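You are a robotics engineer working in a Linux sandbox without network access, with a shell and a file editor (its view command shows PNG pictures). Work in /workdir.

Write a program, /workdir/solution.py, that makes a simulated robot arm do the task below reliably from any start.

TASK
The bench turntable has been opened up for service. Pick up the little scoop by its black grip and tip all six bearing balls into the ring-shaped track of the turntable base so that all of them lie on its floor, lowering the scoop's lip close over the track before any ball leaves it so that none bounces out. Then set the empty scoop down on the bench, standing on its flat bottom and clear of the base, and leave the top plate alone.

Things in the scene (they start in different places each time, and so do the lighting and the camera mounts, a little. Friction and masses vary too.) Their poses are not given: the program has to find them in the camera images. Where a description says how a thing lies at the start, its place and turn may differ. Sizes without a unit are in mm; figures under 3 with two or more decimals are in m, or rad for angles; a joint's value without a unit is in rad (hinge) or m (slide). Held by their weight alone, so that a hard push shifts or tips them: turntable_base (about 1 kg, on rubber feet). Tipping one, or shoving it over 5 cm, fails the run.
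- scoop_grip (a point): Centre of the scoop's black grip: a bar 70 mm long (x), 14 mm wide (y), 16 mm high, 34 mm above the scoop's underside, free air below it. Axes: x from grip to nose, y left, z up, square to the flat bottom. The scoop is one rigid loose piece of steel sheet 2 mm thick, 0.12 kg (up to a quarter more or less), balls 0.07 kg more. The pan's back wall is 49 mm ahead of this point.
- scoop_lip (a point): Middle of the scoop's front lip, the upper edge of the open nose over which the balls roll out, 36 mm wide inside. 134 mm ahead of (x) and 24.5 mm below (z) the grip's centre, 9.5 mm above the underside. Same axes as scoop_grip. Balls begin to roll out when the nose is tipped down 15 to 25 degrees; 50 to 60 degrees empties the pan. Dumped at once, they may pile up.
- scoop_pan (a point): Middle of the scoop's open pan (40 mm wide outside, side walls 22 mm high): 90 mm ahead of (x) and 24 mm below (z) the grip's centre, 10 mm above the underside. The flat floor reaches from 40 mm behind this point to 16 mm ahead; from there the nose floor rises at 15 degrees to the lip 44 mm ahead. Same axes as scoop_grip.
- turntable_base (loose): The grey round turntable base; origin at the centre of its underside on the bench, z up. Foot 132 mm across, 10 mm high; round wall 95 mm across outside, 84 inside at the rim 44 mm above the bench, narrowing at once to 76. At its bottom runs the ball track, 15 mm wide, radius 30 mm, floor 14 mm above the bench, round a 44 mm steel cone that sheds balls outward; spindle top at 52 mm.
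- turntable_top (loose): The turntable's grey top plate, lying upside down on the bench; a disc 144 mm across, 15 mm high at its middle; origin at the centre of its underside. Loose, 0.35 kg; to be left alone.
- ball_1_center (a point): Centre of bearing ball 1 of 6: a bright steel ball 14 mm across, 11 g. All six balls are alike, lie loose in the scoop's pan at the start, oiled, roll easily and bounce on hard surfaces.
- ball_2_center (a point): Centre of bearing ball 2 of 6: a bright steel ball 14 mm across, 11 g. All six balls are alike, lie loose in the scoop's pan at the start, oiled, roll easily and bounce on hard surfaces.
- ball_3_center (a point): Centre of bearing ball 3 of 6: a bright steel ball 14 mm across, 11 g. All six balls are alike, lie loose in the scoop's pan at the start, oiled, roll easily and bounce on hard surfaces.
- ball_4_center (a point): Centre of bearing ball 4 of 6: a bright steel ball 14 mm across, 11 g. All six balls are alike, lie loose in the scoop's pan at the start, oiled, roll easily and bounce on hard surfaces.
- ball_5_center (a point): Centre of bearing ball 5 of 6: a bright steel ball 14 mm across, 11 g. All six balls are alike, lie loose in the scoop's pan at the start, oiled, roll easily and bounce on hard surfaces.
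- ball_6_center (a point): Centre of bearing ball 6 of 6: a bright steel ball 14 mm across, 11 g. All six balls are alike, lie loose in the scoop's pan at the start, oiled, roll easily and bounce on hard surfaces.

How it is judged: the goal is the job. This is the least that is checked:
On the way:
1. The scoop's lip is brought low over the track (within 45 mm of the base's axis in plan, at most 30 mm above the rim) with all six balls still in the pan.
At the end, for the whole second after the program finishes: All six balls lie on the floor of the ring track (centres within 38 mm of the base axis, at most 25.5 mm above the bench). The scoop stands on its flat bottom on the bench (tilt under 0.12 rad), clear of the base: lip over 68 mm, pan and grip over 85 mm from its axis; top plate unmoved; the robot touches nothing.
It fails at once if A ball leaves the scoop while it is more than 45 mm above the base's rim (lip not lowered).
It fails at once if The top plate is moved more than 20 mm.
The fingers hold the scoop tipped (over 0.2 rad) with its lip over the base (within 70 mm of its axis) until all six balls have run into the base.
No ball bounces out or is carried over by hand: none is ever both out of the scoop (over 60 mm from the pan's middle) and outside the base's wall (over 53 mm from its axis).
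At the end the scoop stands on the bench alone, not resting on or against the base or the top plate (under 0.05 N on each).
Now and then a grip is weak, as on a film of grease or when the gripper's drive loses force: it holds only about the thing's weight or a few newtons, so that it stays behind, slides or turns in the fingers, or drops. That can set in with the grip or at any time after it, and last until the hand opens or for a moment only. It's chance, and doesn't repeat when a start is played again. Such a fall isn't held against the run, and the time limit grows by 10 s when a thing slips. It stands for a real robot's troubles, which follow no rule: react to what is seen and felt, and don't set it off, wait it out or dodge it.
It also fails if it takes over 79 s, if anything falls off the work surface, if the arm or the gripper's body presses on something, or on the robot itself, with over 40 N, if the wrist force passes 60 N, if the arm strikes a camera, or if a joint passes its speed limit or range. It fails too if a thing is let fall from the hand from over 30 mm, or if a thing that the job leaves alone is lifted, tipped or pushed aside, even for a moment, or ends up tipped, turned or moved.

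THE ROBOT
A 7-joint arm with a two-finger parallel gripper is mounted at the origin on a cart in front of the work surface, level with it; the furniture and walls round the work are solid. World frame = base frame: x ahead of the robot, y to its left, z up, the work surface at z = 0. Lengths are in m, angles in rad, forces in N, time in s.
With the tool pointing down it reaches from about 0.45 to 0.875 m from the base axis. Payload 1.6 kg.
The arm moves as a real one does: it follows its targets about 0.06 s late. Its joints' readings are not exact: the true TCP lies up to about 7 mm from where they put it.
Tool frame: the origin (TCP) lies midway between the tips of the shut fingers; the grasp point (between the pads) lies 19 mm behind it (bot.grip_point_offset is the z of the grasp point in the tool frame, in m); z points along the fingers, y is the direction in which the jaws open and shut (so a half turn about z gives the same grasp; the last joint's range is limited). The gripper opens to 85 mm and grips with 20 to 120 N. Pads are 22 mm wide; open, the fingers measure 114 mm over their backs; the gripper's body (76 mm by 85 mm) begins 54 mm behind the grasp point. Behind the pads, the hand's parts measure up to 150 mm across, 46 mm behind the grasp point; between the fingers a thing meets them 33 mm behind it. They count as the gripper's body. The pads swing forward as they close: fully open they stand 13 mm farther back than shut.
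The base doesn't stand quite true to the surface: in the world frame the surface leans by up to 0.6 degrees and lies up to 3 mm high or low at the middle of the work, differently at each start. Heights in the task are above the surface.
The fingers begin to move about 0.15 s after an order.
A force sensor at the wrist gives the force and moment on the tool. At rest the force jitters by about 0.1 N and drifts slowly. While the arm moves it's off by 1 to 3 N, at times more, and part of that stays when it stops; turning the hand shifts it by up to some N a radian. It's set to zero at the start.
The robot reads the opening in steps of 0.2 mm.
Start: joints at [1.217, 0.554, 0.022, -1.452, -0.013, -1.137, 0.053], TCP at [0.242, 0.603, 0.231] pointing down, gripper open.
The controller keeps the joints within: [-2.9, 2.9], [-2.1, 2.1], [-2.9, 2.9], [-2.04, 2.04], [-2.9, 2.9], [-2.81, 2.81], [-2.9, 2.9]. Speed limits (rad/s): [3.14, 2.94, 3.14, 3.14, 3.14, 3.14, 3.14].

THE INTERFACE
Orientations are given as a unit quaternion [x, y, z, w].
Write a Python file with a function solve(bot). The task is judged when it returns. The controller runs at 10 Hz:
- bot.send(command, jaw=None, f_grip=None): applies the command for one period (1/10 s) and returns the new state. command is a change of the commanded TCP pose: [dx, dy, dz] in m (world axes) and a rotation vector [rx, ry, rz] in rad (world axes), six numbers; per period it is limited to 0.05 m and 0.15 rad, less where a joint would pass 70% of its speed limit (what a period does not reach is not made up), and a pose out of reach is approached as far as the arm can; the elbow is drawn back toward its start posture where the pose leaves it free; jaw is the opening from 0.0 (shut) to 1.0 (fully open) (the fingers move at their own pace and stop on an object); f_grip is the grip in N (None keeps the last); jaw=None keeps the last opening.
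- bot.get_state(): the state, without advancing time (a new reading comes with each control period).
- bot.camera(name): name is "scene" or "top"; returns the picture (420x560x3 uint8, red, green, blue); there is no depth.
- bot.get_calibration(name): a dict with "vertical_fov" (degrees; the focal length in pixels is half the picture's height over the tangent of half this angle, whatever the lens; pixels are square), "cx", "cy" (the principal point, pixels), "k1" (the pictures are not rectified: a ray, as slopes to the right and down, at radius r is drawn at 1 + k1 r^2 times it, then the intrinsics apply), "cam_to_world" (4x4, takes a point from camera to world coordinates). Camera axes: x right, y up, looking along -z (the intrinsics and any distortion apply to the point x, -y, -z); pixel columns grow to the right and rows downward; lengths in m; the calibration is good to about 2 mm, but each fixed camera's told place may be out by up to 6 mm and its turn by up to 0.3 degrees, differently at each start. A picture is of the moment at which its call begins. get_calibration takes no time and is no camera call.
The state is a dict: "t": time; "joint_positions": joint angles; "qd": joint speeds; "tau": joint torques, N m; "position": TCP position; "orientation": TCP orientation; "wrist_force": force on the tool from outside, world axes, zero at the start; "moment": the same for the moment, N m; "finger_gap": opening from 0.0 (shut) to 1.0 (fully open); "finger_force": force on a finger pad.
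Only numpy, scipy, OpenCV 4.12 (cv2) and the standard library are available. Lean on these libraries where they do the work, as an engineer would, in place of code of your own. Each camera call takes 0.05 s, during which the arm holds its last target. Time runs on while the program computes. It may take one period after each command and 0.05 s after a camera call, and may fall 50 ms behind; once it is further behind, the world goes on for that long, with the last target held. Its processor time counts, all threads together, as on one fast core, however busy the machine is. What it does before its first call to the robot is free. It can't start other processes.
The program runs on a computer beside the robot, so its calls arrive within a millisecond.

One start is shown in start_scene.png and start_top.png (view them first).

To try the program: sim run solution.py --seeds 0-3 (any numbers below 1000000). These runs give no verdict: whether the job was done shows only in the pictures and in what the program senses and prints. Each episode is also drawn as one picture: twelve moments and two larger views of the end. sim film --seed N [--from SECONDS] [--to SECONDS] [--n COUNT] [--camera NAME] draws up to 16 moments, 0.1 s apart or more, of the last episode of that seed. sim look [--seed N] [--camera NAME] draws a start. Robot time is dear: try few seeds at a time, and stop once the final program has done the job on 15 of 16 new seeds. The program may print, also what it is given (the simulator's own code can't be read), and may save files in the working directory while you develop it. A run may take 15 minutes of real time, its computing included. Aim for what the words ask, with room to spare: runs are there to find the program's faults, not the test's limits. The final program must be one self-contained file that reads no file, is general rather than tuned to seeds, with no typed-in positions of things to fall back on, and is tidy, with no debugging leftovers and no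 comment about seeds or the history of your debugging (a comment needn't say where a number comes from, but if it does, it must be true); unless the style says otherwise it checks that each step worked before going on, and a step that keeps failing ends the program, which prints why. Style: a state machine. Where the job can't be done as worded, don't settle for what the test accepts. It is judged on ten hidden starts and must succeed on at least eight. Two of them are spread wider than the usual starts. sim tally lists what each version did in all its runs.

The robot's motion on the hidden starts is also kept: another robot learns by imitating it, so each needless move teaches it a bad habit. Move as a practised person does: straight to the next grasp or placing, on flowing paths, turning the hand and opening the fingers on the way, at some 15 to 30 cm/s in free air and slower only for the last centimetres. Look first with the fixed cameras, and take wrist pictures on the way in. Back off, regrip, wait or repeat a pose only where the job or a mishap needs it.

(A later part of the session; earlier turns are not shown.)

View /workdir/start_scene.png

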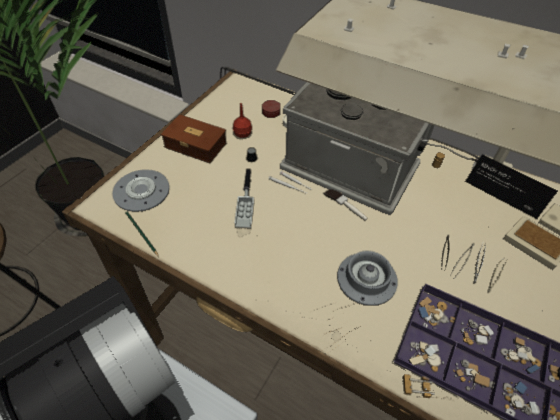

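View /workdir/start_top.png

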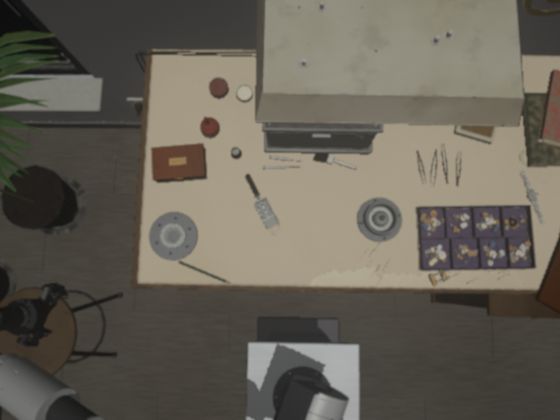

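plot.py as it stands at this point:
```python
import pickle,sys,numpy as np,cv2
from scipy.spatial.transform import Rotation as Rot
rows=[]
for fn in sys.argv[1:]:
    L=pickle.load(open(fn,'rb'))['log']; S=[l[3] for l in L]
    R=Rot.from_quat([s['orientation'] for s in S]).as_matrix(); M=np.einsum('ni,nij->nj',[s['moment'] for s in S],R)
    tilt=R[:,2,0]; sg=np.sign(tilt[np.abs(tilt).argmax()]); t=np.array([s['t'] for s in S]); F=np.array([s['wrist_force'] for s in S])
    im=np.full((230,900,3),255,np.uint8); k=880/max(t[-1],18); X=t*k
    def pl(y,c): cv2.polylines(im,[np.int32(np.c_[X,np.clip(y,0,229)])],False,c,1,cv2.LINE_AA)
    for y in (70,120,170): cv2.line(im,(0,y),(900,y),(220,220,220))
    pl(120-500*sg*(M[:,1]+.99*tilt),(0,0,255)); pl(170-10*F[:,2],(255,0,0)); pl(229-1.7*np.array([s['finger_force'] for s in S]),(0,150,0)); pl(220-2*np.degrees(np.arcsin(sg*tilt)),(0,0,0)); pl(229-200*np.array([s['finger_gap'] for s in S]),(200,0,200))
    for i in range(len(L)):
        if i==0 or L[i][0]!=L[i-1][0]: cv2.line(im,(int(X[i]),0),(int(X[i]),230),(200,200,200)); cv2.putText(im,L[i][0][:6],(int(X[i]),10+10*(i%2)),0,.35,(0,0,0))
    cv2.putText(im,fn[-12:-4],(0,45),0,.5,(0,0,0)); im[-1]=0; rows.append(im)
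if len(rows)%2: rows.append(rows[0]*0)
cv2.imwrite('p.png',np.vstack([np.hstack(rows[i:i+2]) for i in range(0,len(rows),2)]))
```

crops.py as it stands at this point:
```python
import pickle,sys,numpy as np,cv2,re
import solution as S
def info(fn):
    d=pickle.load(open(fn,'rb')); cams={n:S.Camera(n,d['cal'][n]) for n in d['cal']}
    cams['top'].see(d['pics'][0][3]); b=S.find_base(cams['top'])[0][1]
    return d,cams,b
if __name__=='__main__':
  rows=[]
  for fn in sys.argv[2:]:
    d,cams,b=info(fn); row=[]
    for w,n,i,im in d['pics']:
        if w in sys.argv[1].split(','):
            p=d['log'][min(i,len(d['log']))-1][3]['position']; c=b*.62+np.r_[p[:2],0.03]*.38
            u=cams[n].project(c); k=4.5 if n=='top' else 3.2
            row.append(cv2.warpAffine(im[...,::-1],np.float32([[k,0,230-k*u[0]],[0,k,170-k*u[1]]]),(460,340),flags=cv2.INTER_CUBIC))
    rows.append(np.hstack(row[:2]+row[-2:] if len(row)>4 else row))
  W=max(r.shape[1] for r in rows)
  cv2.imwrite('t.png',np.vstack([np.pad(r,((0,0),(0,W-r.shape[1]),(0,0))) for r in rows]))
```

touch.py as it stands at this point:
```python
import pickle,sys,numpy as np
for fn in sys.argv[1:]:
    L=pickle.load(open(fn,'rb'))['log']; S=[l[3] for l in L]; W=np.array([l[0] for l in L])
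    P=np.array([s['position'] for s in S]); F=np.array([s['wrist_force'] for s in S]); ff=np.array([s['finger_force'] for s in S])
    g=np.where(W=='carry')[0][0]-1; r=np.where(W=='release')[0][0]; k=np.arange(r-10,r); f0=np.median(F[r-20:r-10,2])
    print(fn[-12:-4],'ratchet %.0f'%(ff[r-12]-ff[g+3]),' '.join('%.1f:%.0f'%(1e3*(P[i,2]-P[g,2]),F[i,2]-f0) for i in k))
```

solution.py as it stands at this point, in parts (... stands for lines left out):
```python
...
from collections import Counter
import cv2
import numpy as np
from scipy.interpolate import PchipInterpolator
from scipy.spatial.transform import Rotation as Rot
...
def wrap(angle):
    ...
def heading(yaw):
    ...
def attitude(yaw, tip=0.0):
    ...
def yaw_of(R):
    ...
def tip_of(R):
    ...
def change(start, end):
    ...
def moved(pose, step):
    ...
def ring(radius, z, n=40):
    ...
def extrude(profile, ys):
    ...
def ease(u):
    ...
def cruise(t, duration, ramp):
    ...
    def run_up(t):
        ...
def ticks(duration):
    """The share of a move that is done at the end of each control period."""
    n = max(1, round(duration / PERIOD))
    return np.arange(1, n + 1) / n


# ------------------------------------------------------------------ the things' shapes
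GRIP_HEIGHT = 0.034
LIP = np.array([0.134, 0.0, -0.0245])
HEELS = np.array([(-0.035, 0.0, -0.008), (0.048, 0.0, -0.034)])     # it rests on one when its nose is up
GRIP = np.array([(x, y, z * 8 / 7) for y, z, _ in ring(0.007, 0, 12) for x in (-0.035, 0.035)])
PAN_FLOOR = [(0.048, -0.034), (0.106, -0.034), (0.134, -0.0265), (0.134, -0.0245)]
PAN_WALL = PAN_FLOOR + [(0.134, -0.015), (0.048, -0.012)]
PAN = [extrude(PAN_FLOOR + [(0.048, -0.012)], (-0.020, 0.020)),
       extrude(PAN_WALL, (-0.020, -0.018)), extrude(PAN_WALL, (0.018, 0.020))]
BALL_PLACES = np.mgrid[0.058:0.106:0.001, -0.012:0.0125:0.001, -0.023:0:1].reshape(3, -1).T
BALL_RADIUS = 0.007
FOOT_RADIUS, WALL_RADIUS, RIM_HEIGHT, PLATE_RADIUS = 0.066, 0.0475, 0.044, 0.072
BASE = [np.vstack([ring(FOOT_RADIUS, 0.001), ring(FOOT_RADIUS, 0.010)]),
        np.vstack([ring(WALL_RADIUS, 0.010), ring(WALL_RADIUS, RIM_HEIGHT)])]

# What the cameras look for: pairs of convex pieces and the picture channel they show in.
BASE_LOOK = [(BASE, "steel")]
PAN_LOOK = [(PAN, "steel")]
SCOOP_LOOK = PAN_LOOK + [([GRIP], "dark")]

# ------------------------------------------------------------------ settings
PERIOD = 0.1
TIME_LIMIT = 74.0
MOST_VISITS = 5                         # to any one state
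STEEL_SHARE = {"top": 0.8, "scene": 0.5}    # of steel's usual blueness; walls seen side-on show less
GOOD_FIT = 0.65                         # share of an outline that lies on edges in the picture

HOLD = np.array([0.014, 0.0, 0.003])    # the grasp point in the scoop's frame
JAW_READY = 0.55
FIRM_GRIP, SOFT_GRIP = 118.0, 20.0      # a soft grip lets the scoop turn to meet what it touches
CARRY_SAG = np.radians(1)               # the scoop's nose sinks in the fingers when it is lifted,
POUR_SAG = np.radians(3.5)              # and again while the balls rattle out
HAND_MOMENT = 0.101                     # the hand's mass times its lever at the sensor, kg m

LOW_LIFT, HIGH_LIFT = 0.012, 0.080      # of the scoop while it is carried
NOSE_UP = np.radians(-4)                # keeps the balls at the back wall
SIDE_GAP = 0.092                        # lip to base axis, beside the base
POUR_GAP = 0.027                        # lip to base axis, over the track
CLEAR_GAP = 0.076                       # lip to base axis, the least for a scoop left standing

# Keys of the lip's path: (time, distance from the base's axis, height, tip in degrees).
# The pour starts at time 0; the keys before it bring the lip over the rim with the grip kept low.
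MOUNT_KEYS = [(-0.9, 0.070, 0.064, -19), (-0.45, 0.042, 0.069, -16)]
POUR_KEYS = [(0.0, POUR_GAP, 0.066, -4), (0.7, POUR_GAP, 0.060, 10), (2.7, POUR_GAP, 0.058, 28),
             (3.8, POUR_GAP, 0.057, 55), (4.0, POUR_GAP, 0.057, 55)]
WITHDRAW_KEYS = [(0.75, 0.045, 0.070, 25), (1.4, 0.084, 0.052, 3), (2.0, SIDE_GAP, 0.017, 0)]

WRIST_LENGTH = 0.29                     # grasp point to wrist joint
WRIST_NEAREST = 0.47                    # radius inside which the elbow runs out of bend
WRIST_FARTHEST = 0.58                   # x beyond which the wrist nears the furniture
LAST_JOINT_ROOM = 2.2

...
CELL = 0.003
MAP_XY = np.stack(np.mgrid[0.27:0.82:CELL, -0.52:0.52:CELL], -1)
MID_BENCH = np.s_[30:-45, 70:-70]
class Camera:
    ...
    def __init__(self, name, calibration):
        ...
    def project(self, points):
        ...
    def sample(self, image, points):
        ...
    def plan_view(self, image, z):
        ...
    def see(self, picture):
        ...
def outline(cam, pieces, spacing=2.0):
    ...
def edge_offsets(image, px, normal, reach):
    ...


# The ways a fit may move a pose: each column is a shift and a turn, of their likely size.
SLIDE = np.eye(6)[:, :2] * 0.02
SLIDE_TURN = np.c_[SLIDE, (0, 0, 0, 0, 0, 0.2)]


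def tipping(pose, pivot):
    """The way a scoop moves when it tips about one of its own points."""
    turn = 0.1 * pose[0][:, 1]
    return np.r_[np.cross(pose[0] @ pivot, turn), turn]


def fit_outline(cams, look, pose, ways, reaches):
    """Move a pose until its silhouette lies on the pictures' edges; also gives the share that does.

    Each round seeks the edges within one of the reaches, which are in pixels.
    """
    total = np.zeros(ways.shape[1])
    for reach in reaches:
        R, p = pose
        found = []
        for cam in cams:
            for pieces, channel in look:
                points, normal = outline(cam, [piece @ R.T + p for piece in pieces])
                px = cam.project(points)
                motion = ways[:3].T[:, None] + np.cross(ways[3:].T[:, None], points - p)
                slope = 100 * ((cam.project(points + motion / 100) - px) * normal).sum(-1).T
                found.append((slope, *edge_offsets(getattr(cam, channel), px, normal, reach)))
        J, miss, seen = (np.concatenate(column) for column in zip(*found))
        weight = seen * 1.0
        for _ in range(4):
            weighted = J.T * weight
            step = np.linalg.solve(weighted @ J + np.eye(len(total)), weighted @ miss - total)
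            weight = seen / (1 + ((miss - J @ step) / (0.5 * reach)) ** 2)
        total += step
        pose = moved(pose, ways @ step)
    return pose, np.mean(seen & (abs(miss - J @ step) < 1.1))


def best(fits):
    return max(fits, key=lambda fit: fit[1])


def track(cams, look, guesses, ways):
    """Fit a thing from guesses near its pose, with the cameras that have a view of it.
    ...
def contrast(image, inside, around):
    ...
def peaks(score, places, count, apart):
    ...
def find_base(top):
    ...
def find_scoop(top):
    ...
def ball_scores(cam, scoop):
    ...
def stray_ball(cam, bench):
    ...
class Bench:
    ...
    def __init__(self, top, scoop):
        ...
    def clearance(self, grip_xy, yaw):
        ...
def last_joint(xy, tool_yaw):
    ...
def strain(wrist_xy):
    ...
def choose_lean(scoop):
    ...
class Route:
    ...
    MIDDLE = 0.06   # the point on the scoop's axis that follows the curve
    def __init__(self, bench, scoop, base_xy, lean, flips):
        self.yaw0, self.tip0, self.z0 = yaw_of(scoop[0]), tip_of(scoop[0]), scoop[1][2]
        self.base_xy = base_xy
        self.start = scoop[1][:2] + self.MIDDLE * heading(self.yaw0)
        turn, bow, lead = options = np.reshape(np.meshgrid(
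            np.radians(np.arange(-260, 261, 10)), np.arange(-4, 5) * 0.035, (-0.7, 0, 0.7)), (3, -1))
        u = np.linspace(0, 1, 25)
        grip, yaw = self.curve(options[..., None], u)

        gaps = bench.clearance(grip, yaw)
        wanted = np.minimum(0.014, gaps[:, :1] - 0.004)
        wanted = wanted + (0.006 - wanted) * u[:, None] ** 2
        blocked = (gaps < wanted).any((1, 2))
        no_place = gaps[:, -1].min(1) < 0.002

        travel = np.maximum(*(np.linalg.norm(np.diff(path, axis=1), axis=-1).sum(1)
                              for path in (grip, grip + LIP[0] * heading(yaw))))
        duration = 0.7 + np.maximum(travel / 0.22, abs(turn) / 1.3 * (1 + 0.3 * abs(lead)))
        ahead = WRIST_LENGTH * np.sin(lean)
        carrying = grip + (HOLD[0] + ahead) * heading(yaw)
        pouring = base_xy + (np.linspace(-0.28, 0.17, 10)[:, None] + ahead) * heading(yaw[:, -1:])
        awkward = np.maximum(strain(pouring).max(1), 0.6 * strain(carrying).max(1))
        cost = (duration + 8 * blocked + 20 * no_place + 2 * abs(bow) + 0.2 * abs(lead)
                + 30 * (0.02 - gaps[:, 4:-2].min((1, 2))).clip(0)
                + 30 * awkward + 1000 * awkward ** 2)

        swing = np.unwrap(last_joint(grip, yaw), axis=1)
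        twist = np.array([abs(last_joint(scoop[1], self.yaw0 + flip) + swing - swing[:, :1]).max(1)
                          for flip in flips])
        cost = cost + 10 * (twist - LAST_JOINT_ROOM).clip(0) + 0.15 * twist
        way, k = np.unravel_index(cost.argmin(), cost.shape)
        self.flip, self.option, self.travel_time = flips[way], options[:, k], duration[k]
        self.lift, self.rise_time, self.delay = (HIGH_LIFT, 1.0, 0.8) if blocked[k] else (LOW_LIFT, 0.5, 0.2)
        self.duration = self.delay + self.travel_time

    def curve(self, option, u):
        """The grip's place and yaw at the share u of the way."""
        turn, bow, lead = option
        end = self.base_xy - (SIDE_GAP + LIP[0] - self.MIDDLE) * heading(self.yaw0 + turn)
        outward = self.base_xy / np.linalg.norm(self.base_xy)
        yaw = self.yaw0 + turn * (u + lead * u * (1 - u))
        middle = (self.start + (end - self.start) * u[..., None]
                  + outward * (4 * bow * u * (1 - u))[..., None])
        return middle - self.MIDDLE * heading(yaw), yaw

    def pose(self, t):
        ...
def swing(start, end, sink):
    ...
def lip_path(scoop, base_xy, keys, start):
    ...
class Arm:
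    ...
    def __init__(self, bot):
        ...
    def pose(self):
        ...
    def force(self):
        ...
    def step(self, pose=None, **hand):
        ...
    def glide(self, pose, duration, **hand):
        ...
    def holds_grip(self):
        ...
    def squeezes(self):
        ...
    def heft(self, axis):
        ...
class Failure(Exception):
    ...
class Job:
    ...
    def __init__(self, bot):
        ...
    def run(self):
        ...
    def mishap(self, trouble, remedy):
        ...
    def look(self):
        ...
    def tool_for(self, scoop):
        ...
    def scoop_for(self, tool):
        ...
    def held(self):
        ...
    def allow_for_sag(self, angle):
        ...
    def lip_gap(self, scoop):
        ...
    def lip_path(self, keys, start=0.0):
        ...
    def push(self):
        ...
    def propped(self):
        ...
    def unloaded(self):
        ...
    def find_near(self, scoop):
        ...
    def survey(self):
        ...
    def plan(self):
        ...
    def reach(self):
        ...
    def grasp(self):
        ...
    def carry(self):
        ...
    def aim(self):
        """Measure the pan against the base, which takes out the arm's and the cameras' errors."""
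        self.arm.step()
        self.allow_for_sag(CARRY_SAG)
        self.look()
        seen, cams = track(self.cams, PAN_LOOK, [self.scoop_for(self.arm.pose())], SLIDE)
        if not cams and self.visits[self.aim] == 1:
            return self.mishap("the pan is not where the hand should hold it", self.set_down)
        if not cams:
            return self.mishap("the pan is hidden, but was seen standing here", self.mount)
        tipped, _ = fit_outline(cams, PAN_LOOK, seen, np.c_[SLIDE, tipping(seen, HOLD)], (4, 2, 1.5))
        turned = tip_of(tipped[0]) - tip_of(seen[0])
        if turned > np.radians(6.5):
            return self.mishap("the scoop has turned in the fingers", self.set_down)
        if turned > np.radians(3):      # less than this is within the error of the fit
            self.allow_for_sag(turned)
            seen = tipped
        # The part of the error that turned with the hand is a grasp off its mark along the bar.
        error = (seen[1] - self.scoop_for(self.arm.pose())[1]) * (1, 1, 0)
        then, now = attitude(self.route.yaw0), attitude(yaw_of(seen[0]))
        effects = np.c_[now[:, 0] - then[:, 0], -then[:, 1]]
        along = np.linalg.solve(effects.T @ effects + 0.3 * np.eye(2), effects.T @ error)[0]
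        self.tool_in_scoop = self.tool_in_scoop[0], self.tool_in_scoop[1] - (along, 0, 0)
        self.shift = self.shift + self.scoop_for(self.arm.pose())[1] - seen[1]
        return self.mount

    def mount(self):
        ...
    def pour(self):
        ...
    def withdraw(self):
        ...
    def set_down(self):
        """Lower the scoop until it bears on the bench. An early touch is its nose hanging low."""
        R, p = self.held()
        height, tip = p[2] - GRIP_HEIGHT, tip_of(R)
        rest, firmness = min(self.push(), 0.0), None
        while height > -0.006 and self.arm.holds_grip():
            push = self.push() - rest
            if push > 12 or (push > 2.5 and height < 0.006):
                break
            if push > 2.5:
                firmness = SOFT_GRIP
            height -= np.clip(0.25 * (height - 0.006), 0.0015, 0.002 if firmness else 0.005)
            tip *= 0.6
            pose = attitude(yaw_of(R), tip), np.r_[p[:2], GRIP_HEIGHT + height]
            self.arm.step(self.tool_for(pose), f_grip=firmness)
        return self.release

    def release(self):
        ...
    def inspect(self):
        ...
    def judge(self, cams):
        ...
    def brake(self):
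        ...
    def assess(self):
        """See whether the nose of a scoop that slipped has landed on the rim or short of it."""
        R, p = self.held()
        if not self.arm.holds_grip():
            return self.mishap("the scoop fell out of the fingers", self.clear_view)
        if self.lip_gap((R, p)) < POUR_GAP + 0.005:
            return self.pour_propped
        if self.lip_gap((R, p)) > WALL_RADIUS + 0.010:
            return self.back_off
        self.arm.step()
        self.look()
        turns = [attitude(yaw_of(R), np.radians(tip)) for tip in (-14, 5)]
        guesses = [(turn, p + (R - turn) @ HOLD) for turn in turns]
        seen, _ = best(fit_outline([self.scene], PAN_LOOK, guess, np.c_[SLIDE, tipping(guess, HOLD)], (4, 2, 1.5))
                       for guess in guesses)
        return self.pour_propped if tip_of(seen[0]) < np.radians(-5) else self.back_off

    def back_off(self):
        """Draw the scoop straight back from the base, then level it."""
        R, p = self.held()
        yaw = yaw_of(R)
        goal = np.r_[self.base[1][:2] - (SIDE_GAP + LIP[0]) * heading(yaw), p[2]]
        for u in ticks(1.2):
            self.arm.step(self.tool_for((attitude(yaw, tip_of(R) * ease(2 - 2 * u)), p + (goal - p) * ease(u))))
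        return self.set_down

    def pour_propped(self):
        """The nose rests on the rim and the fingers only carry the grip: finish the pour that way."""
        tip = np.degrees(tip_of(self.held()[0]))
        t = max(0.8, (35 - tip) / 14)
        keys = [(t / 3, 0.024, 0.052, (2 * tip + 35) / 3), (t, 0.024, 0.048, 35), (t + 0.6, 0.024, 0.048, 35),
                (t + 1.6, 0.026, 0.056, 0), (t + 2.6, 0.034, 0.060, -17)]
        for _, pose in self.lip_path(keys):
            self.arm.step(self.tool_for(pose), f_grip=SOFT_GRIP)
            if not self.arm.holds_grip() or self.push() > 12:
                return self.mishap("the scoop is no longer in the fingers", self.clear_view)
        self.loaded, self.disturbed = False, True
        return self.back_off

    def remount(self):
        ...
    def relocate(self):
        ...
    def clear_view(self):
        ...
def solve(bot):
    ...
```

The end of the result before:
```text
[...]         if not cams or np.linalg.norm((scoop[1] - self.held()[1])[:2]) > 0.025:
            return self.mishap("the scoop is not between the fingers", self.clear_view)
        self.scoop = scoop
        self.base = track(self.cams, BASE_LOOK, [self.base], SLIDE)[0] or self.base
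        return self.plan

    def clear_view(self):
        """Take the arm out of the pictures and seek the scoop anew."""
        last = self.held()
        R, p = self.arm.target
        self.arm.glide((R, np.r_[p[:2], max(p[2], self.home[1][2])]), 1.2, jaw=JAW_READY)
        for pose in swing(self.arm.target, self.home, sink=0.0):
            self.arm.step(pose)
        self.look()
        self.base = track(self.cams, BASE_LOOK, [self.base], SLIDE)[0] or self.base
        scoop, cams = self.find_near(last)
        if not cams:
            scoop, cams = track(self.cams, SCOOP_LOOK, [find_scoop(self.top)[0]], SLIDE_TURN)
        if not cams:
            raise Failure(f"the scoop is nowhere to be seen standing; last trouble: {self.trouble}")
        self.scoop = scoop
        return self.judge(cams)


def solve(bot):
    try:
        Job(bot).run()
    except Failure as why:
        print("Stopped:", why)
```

```bash
cd /workdir; python3 - <<'E'
s=open('solution.py').read()
def rep(a,b):
    global s
    assert a in s,a
    s=s.replace(a,b)
rep('''        seen, _ = best(fit_outline([self.scene], PAN_LOOK, guess, np.c_[SLIDE, tipping(guess, HOLD)], (4, 2, 1.5))
                       for guess in guesses)
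''','''        seen, _ = best(fit_tip([self.scene], guess) for guess in guesses)
''')
rep("fit_outline(cams, PAN_LOOK, seen, np.c_[SLIDE, tipping(seen, HOLD)], (4, 2, 1.5))","fit_tip(cams, seen)")
a=s.index("def tipping("); b=s.index("def fit_outline"); s=s[:a]+s[b:]
rep("def best(fits):",'''def fit_tip(cams, scoop):
    """Fit the pan of a held scoop that may have turned about the grasp point."""
    turn = 0.1 * scoop[0][:, 1]
    ways = np.c_[SLIDE, np.r_[np.cross(scoop[0] @ HOLD, turn), turn]]
    return fit_outline(cams, PAN_LOOK, scoop, ways, (4, 2, 1.5))


def best(fits):''')
rep('''            self.arm.step(self.tool_for((attitude(yaw, tip_of(R) * ease(2 - 2 * u)), p + (goal - p) * ease(u))))
''','''            pose = attitude(yaw, tip_of(R) * ease(2 - 2 * u)), p + (goal - p) * ease(u)
            self.arm.step(self.tool_for(pose))
''')
rep('''        keys = [(t / 3, 0.024, 0.052, (2 * tip + 35) / 3), (t, 0.024, 0.048, 35), (t + 0.6, 0.024, 0.048, 35),
                (t + 1.6''','''        keys = [(t / 3, 0.024, 0.052, (2 * tip + 35) / 3), (t, 0.024, 0.048, 35),
                (t + 0.6, 0.024, 0.048, 35), (t + 1.6''')
rep('''        gaps = bench.clearance(grip, yaw)
''','''        # A scoop that starts close to something need only draw away from it.
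        gaps = bench.clearance(grip, yaw)
''')
rep('''        ahead = WRIST_LENGTH * np.sin(lean)
''','''
        # Where the wrist goes on the way, and as it passes over the base for the pour.
        ahead = WRIST_LENGTH * np.sin(lean)
''')
rep('''        swing = np.unwrap(last_joint(grip, yaw), axis=1)
        twist = np.array([abs(last_joint(scoop[1], self.yaw0 + flip) + swing - swing[:, :1]).max(1)''','''        # The hand can take the grip either way round; the last joint's range decides.
        winding = np.unwrap(last_joint(grip, yaw), axis=1)
        twist = np.array([abs(last_joint(scoop[1], self.yaw0 + flip) + winding - winding[:, :1]).max(1)''')
rep('''    def curve(self, option, u):
        """The grip's place and yaw at the share u of the way."""''','''    def curve(self, option, u):
        """The grip's place and yaw at the share u of the way.

        An option is the whole turn, the curve's outward bow, and how much the turn leads the travel.
        """''')
open('solution.py','w').write(s)
E
cat > force.py <<'E'

_ri=Route.__init__
def _r2(self,*a):
    _ri(self,*a)
    if self.base_xy[1]>0: self.lift,self.rise_time,self.delay=HIGH_LIFT,1.0,0.8; self.duration=self.delay+self.travel_time
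Route.__init__=_r2
def choose_lean(scoop): return np.radians(12 if scoop[1][1]<0 else -12)
E
mv data/r*.pkl old/; cat solution.py rec.py force.py > devf.py; sim run devf.py --seeds 6-7 | tee -a runs.log | grep -v drawn; python3 plot.py data/r*.pkl; python3 crops.py aim,end data/r*.pkl;python3 touch.py data/r*.pkl
```

View /workdir/t.png

View /workdir/p.png

```text
seed 6: ran (18.95 s, 0.25 s of it while the program computed)
  peaks (forces smoothed over 0.04 s; joint_speed as a share of its limit): {'wrist_N': 10.37, 'joint_speed': 0.5}
  printed:
    Done: the scoop stands empty, its lip 92 mm from the axis
    REC /workdir/data/r21918574.pkl
seed 7: ran (18.04 s, 0.24 s of it while the program computed)
  peaks (forces smoothed over 0.04 s; joint_speed as a share of its limit): {'wrist_N': 14.26, 'joint_speed': 0.54}
  printed:
    Done: the scoop stands empty, its lip 91 mm from the axis
    REC /workdir/data/r21918684.pkl
2 run
21918574 ratchet 14 40.5:-0 30.0:-1 19.9:-0 12.0:-0 7.5:-1 6.4:-0 5.7:-0 4.1:-0 2.3:-0 0.8:8
21918684 ratchet 14 30.1:0 20.8:-0 12.8:-0 8.1:-0 6.9:1 6.1:1 4.6:0 2.9:0 1.3:1 -0.1:13
```

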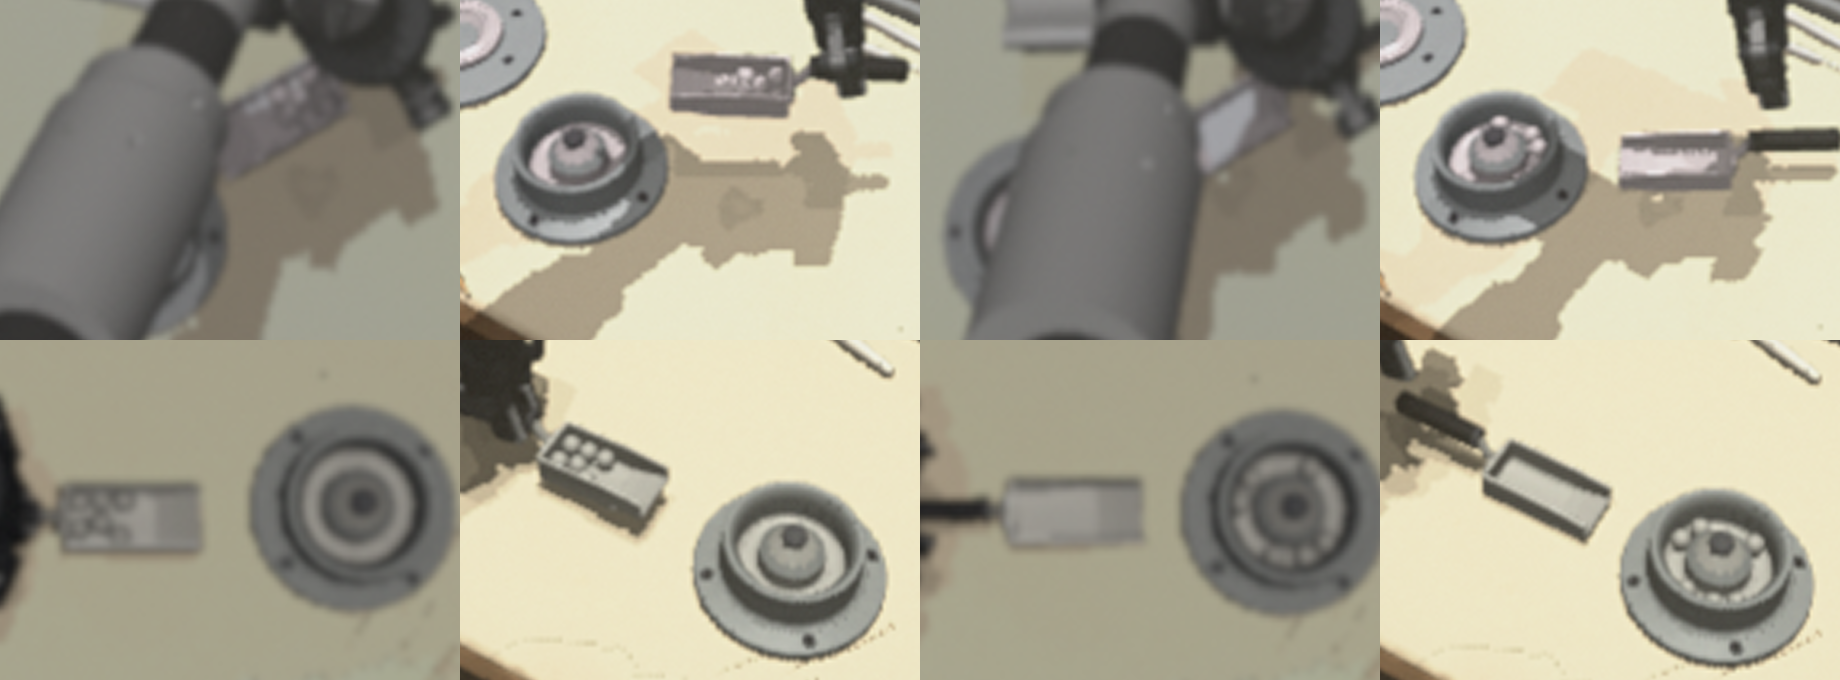

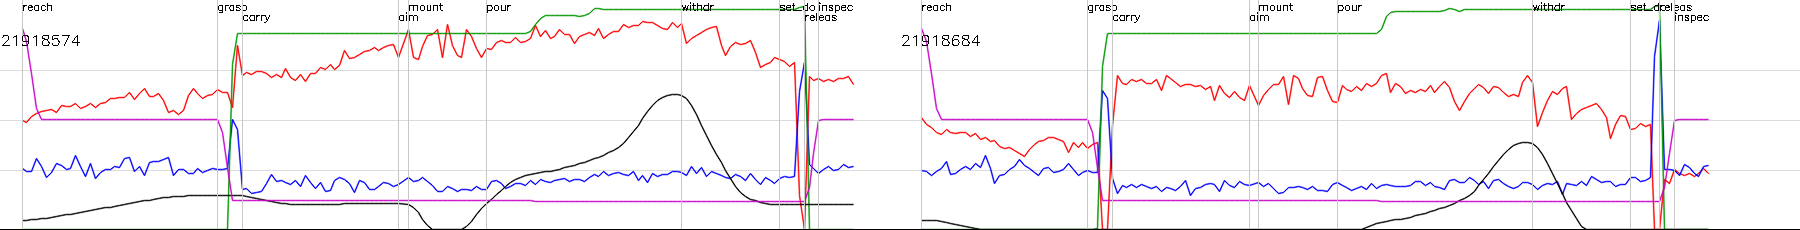

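```bash
cd /workdir; sed -i 's/(height - 0.006), 0.0015,/(height - 0.006), 0.001,/; s/(2.0, SIDE_GAP, 0.017, 0)/(2.0, SIDE_GAP, 0.0155, 0)/' solution.py; sed -n 1,135p solution.py; awk 'length>110' solution.py; sim run solution.py --seeds 100-103 | tee final.log; sim film --seed 100 --from 30 --n 1 --camera top;  sim film --seed 100 --from 15 --to 15 --n 1; python3 -c "
import cv2,glob
for f in sorted(glob.glob('pics/part*100*')): print(f,cv2.imread(f).shape)"
```

```text
"""Pour six bearing balls from a scoop into the track of a turntable base.

The job is a state machine (class Job). Its usual course is

    survey > plan > reach > grasp > carry > aim > mount > pour > withdraw
           > set_down > release > inspect

A slipping grip leads through brake, assess, back_off or pour_propped to set_down, and from there through
relocate (or clear_view, if the scoop is lost from sight) back to plan.

A pose is a pair (rotation matrix, position). The scoop's origin is the centre of its grip.
"""
from collections import Counter

import cv2
import numpy as np
from scipy.interpolate import PchipInterpolator
from scipy.spatial.transform import Rotation as Rot

cv2.setNumThreads(1)


# ------------------------------------------------------------------ geometry
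def wrap(angle):
    return (angle + np.pi) % (2 * np.pi) - np.pi


def heading(yaw):
    return np.stack([np.cos(yaw), np.sin(yaw)], -1)


def attitude(yaw, tip=0.0):
    """The scoop's rotation; a positive tip lowers the nose."""
    return Rot.from_euler("ZY", [yaw, tip]).as_matrix()


def yaw_of(R):
    return np.arctan2(-R[0, 1], R[1, 1])


def tip_of(R):
    return -np.arcsin(R[2, 0])


def change(start, end):
    """The shift and the rotation vector that take one pose to another."""
    return np.r_[end[1] - start[1], Rot.from_matrix(end[0] @ start[0].T).as_rotvec()]


def moved(pose, step):
    return Rot.from_rotvec(step[3:]).as_matrix() @ pose[0], pose[1] + step[:3]


def ring(radius, z, n=40):
    return np.c_[radius * heading(np.linspace(0, 2 * np.pi, n, endpoint=False)), np.full(n, z)]


def extrude(profile, ys):
    return np.array([(x, y, z) for x, z in profile for y in ys])


def ease(u):
    """A smooth rise from 0 to 1 as u goes from 0 to 1."""
    return 0.5 - 0.5 * np.cos(np.pi * np.clip(u, 0, 1))


def cruise(t, duration, ramp):
    """Like ease, but at a steady speed between two ramps, each up to half the duration long."""
    def run_up(t):
        t = max(t, 0.0)
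        return t - ramp / 2 if t > ramp else (t - ramp / np.pi * np.sin(np.pi * t / ramp)) / 2
    return (run_up(t) - run_up(t - duration + ramp)) / (duration - ramp)


def ticks(duration):
    """The share of a move that is done at the end of each control period."""
    n = max(1, round(duration / PERIOD))
    return np.arange(1, n + 1) / n


# ------------------------------------------------------------------ the things' shapes
GRIP_HEIGHT = 0.034
LIP = np.array([0.134, 0.0, -0.0245])
HEELS = np.array([(-0.035, 0.0, -0.008), (0.048, 0.0, -0.034)])     # it rests on one when its nose is up
GRIP = np.array([(x, y, z * 8 / 7) for y, z, _ in ring(0.007, 0, 12) for x in (-0.035, 0.035)])
PAN_FLOOR = [(0.048, -0.034), (0.106, -0.034), (0.134, -0.0265), (0.134, -0.0245)]
PAN_WALL = PAN_FLOOR + [(0.134, -0.015), (0.048, -0.012)]
PAN = [extrude(PAN_FLOOR + [(0.048, -0.012)], (-0.020, 0.020)),
       extrude(PAN_WALL, (-0.020, -0.018)), extrude(PAN_WALL, (0.018, 0.020))]
BALL_PLACES = np.mgrid[0.058:0.106:0.001, -0.012:0.0125:0.001, -0.023:0:1].reshape(3, -1).T
BALL_RADIUS = 0.007
FOOT_RADIUS, WALL_RADIUS, RIM_HEIGHT, PLATE_RADIUS = 0.066, 0.0475, 0.044, 0.072
BASE = [np.vstack([ring(FOOT_RADIUS, 0.001), ring(FOOT_RADIUS, 0.010)]),
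        np.vstack([ring(WALL_RADIUS, 0.010), ring(WALL_RADIUS, RIM_HEIGHT)])]

# What the cameras look for: pairs of convex pieces and the picture channel they show in.
BASE_LOOK = [(BASE, "steel")]
PAN_LOOK = [(PAN, "steel")]
SCOOP_LOOK = PAN_LOOK + [([GRIP], "dark")]

# ------------------------------------------------------------------ settings
PERIOD = 0.1
TIME_LIMIT = 74.0
MOST_VISITS = 5                         # to any one state
STEEL_SHARE = {"top": 0.8, "scene": 0.5}    # of steel's usual blueness; walls seen side-on show less
GOOD_FIT = 0.65                         # share of an outline that lies on edges in the picture

HOLD = np.array([0.014, 0.0, 0.003])    # the grasp point in the scoop's frame
JAW_READY = 0.55
FIRM_GRIP, SOFT_GRIP = 118.0, 20.0      # a soft grip lets the scoop turn to meet what it touches
CARRY_SAG = np.radians(1)               # the scoop's nose sinks in the fingers when it is lifted,
POUR_SAG = np.radians(3.5)              # and again while the balls rattle out
HAND_MOMENT = 0.101                     # the hand's mass times its lever at the sensor, kg m

LOW_LIFT, HIGH_LIFT = 0.012, 0.080      # of the scoop while it is carried
NOSE_UP = np.radians(-4)                # keeps the balls at the back wall
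SIDE_GAP = 0.092                        # lip to base axis, beside the base
POUR_GAP = 0.027                        # lip to base axis, over the track
CLEAR_GAP = 0.076                       # lip to base axis, the least for a scoop left standing

# Keys of the lip's path: (time, distance from the base's axis, height, tip in degrees).
# The pour starts at time 0; the keys before it bring the lip over the rim with the grip kept low.
MOUNT_KEYS = [(-0.9, 0.070, 0.064, -19), (-0.45, 0.042, 0.069, -16)]
POUR_KEYS = [(0.0, POUR_GAP, 0.066, -4), (0.7, POUR_GAP, 0.060, 10), (2.7, POUR_GAP, 0.058, 28),
             (3.8, POUR_GAP, 0.057, 55), (4.0, POUR_GAP, 0.057, 55)]
WITHDRAW_KEYS = [(0.75, 0.045, 0.070, 25), (1.4, 0.084, 0.052, 3), (2.0, SIDE_GAP, 0.0155, 0)]

WRIST_LENGTH = 0.29                     # grasp point to wrist joint
WRIST_NEAREST = 0.47                    # radius inside which the elbow runs out of bend
WRIST_FARTHEST = 0.58                   # x beyond which the wrist nears the furniture
LAST_JOINT_ROOM = 2.2

# The plan-view grid that covers the bench in front of the arm.
CELL = 0.003
MAP_XY = np.stack(np.mgrid[0.27:0.82:CELL, -0.52:0.52:CELL], -1)
seed 100: ran (17.64 s, 0.14 s of it while the program computed)
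  peaks (forces smoothed over 0.04 s; joint_speed as a share of its limit): {'wrist_N': 6.83, 'joint_speed': 0.29}
  printed:
    Done: the scoop stands empty, its lip 92 mm from the axis
seed 101: ran (17.79 s, 0.09 s of it while the program computed)
  peaks (forces smoothed over 0.04 s; joint_speed as a share of its limit): {'wrist_N': 10.16, 'joint_speed': 0.35}
  printed:
    Done: the scoop stands empty, its lip 93 mm from the axis
seed 102: ran (19.61 s, 0.11 s of it while the program computed)
  peaks (forces smoothed over 0.04 s; joint_speed as a share of its limit): {'wrist_N': 8.0, 'joint_speed': 0.34}
  printed:
    6.1 s: the scoop slipped while carried; going on with brake
    Done: the scoop stands empty, its lip 94 mm from the axis
seed 103: ran (16.58 s, 0.08 s of it while the program computed)
  peaks (forces smoothed over 0.04 s; joint_speed as a share of its limit): {'wrist_N': 10.76, 'joint_speed': 0.3}
  printed:
    Done: the scoop stands empty, its lip 91 mm from the axis
seed 100 drawn, picture: /workdir/pics/film_59_100.png
seed 101 drawn, picture: /workdir/pics/film_59_101.png
seed 102 drawn, picture: /workdir/pics/film_59_102.png
seed 103 drawn, picture: /workdir/pics/film_59_103.png
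4 run
picture: /workdir/pics/part_2_100.png
picture: /workdir/pics/part_3_100.png
pics/part_2_100.png (450, 1200, 3)
pics/part_3_100.png (450, 1200, 3)
```

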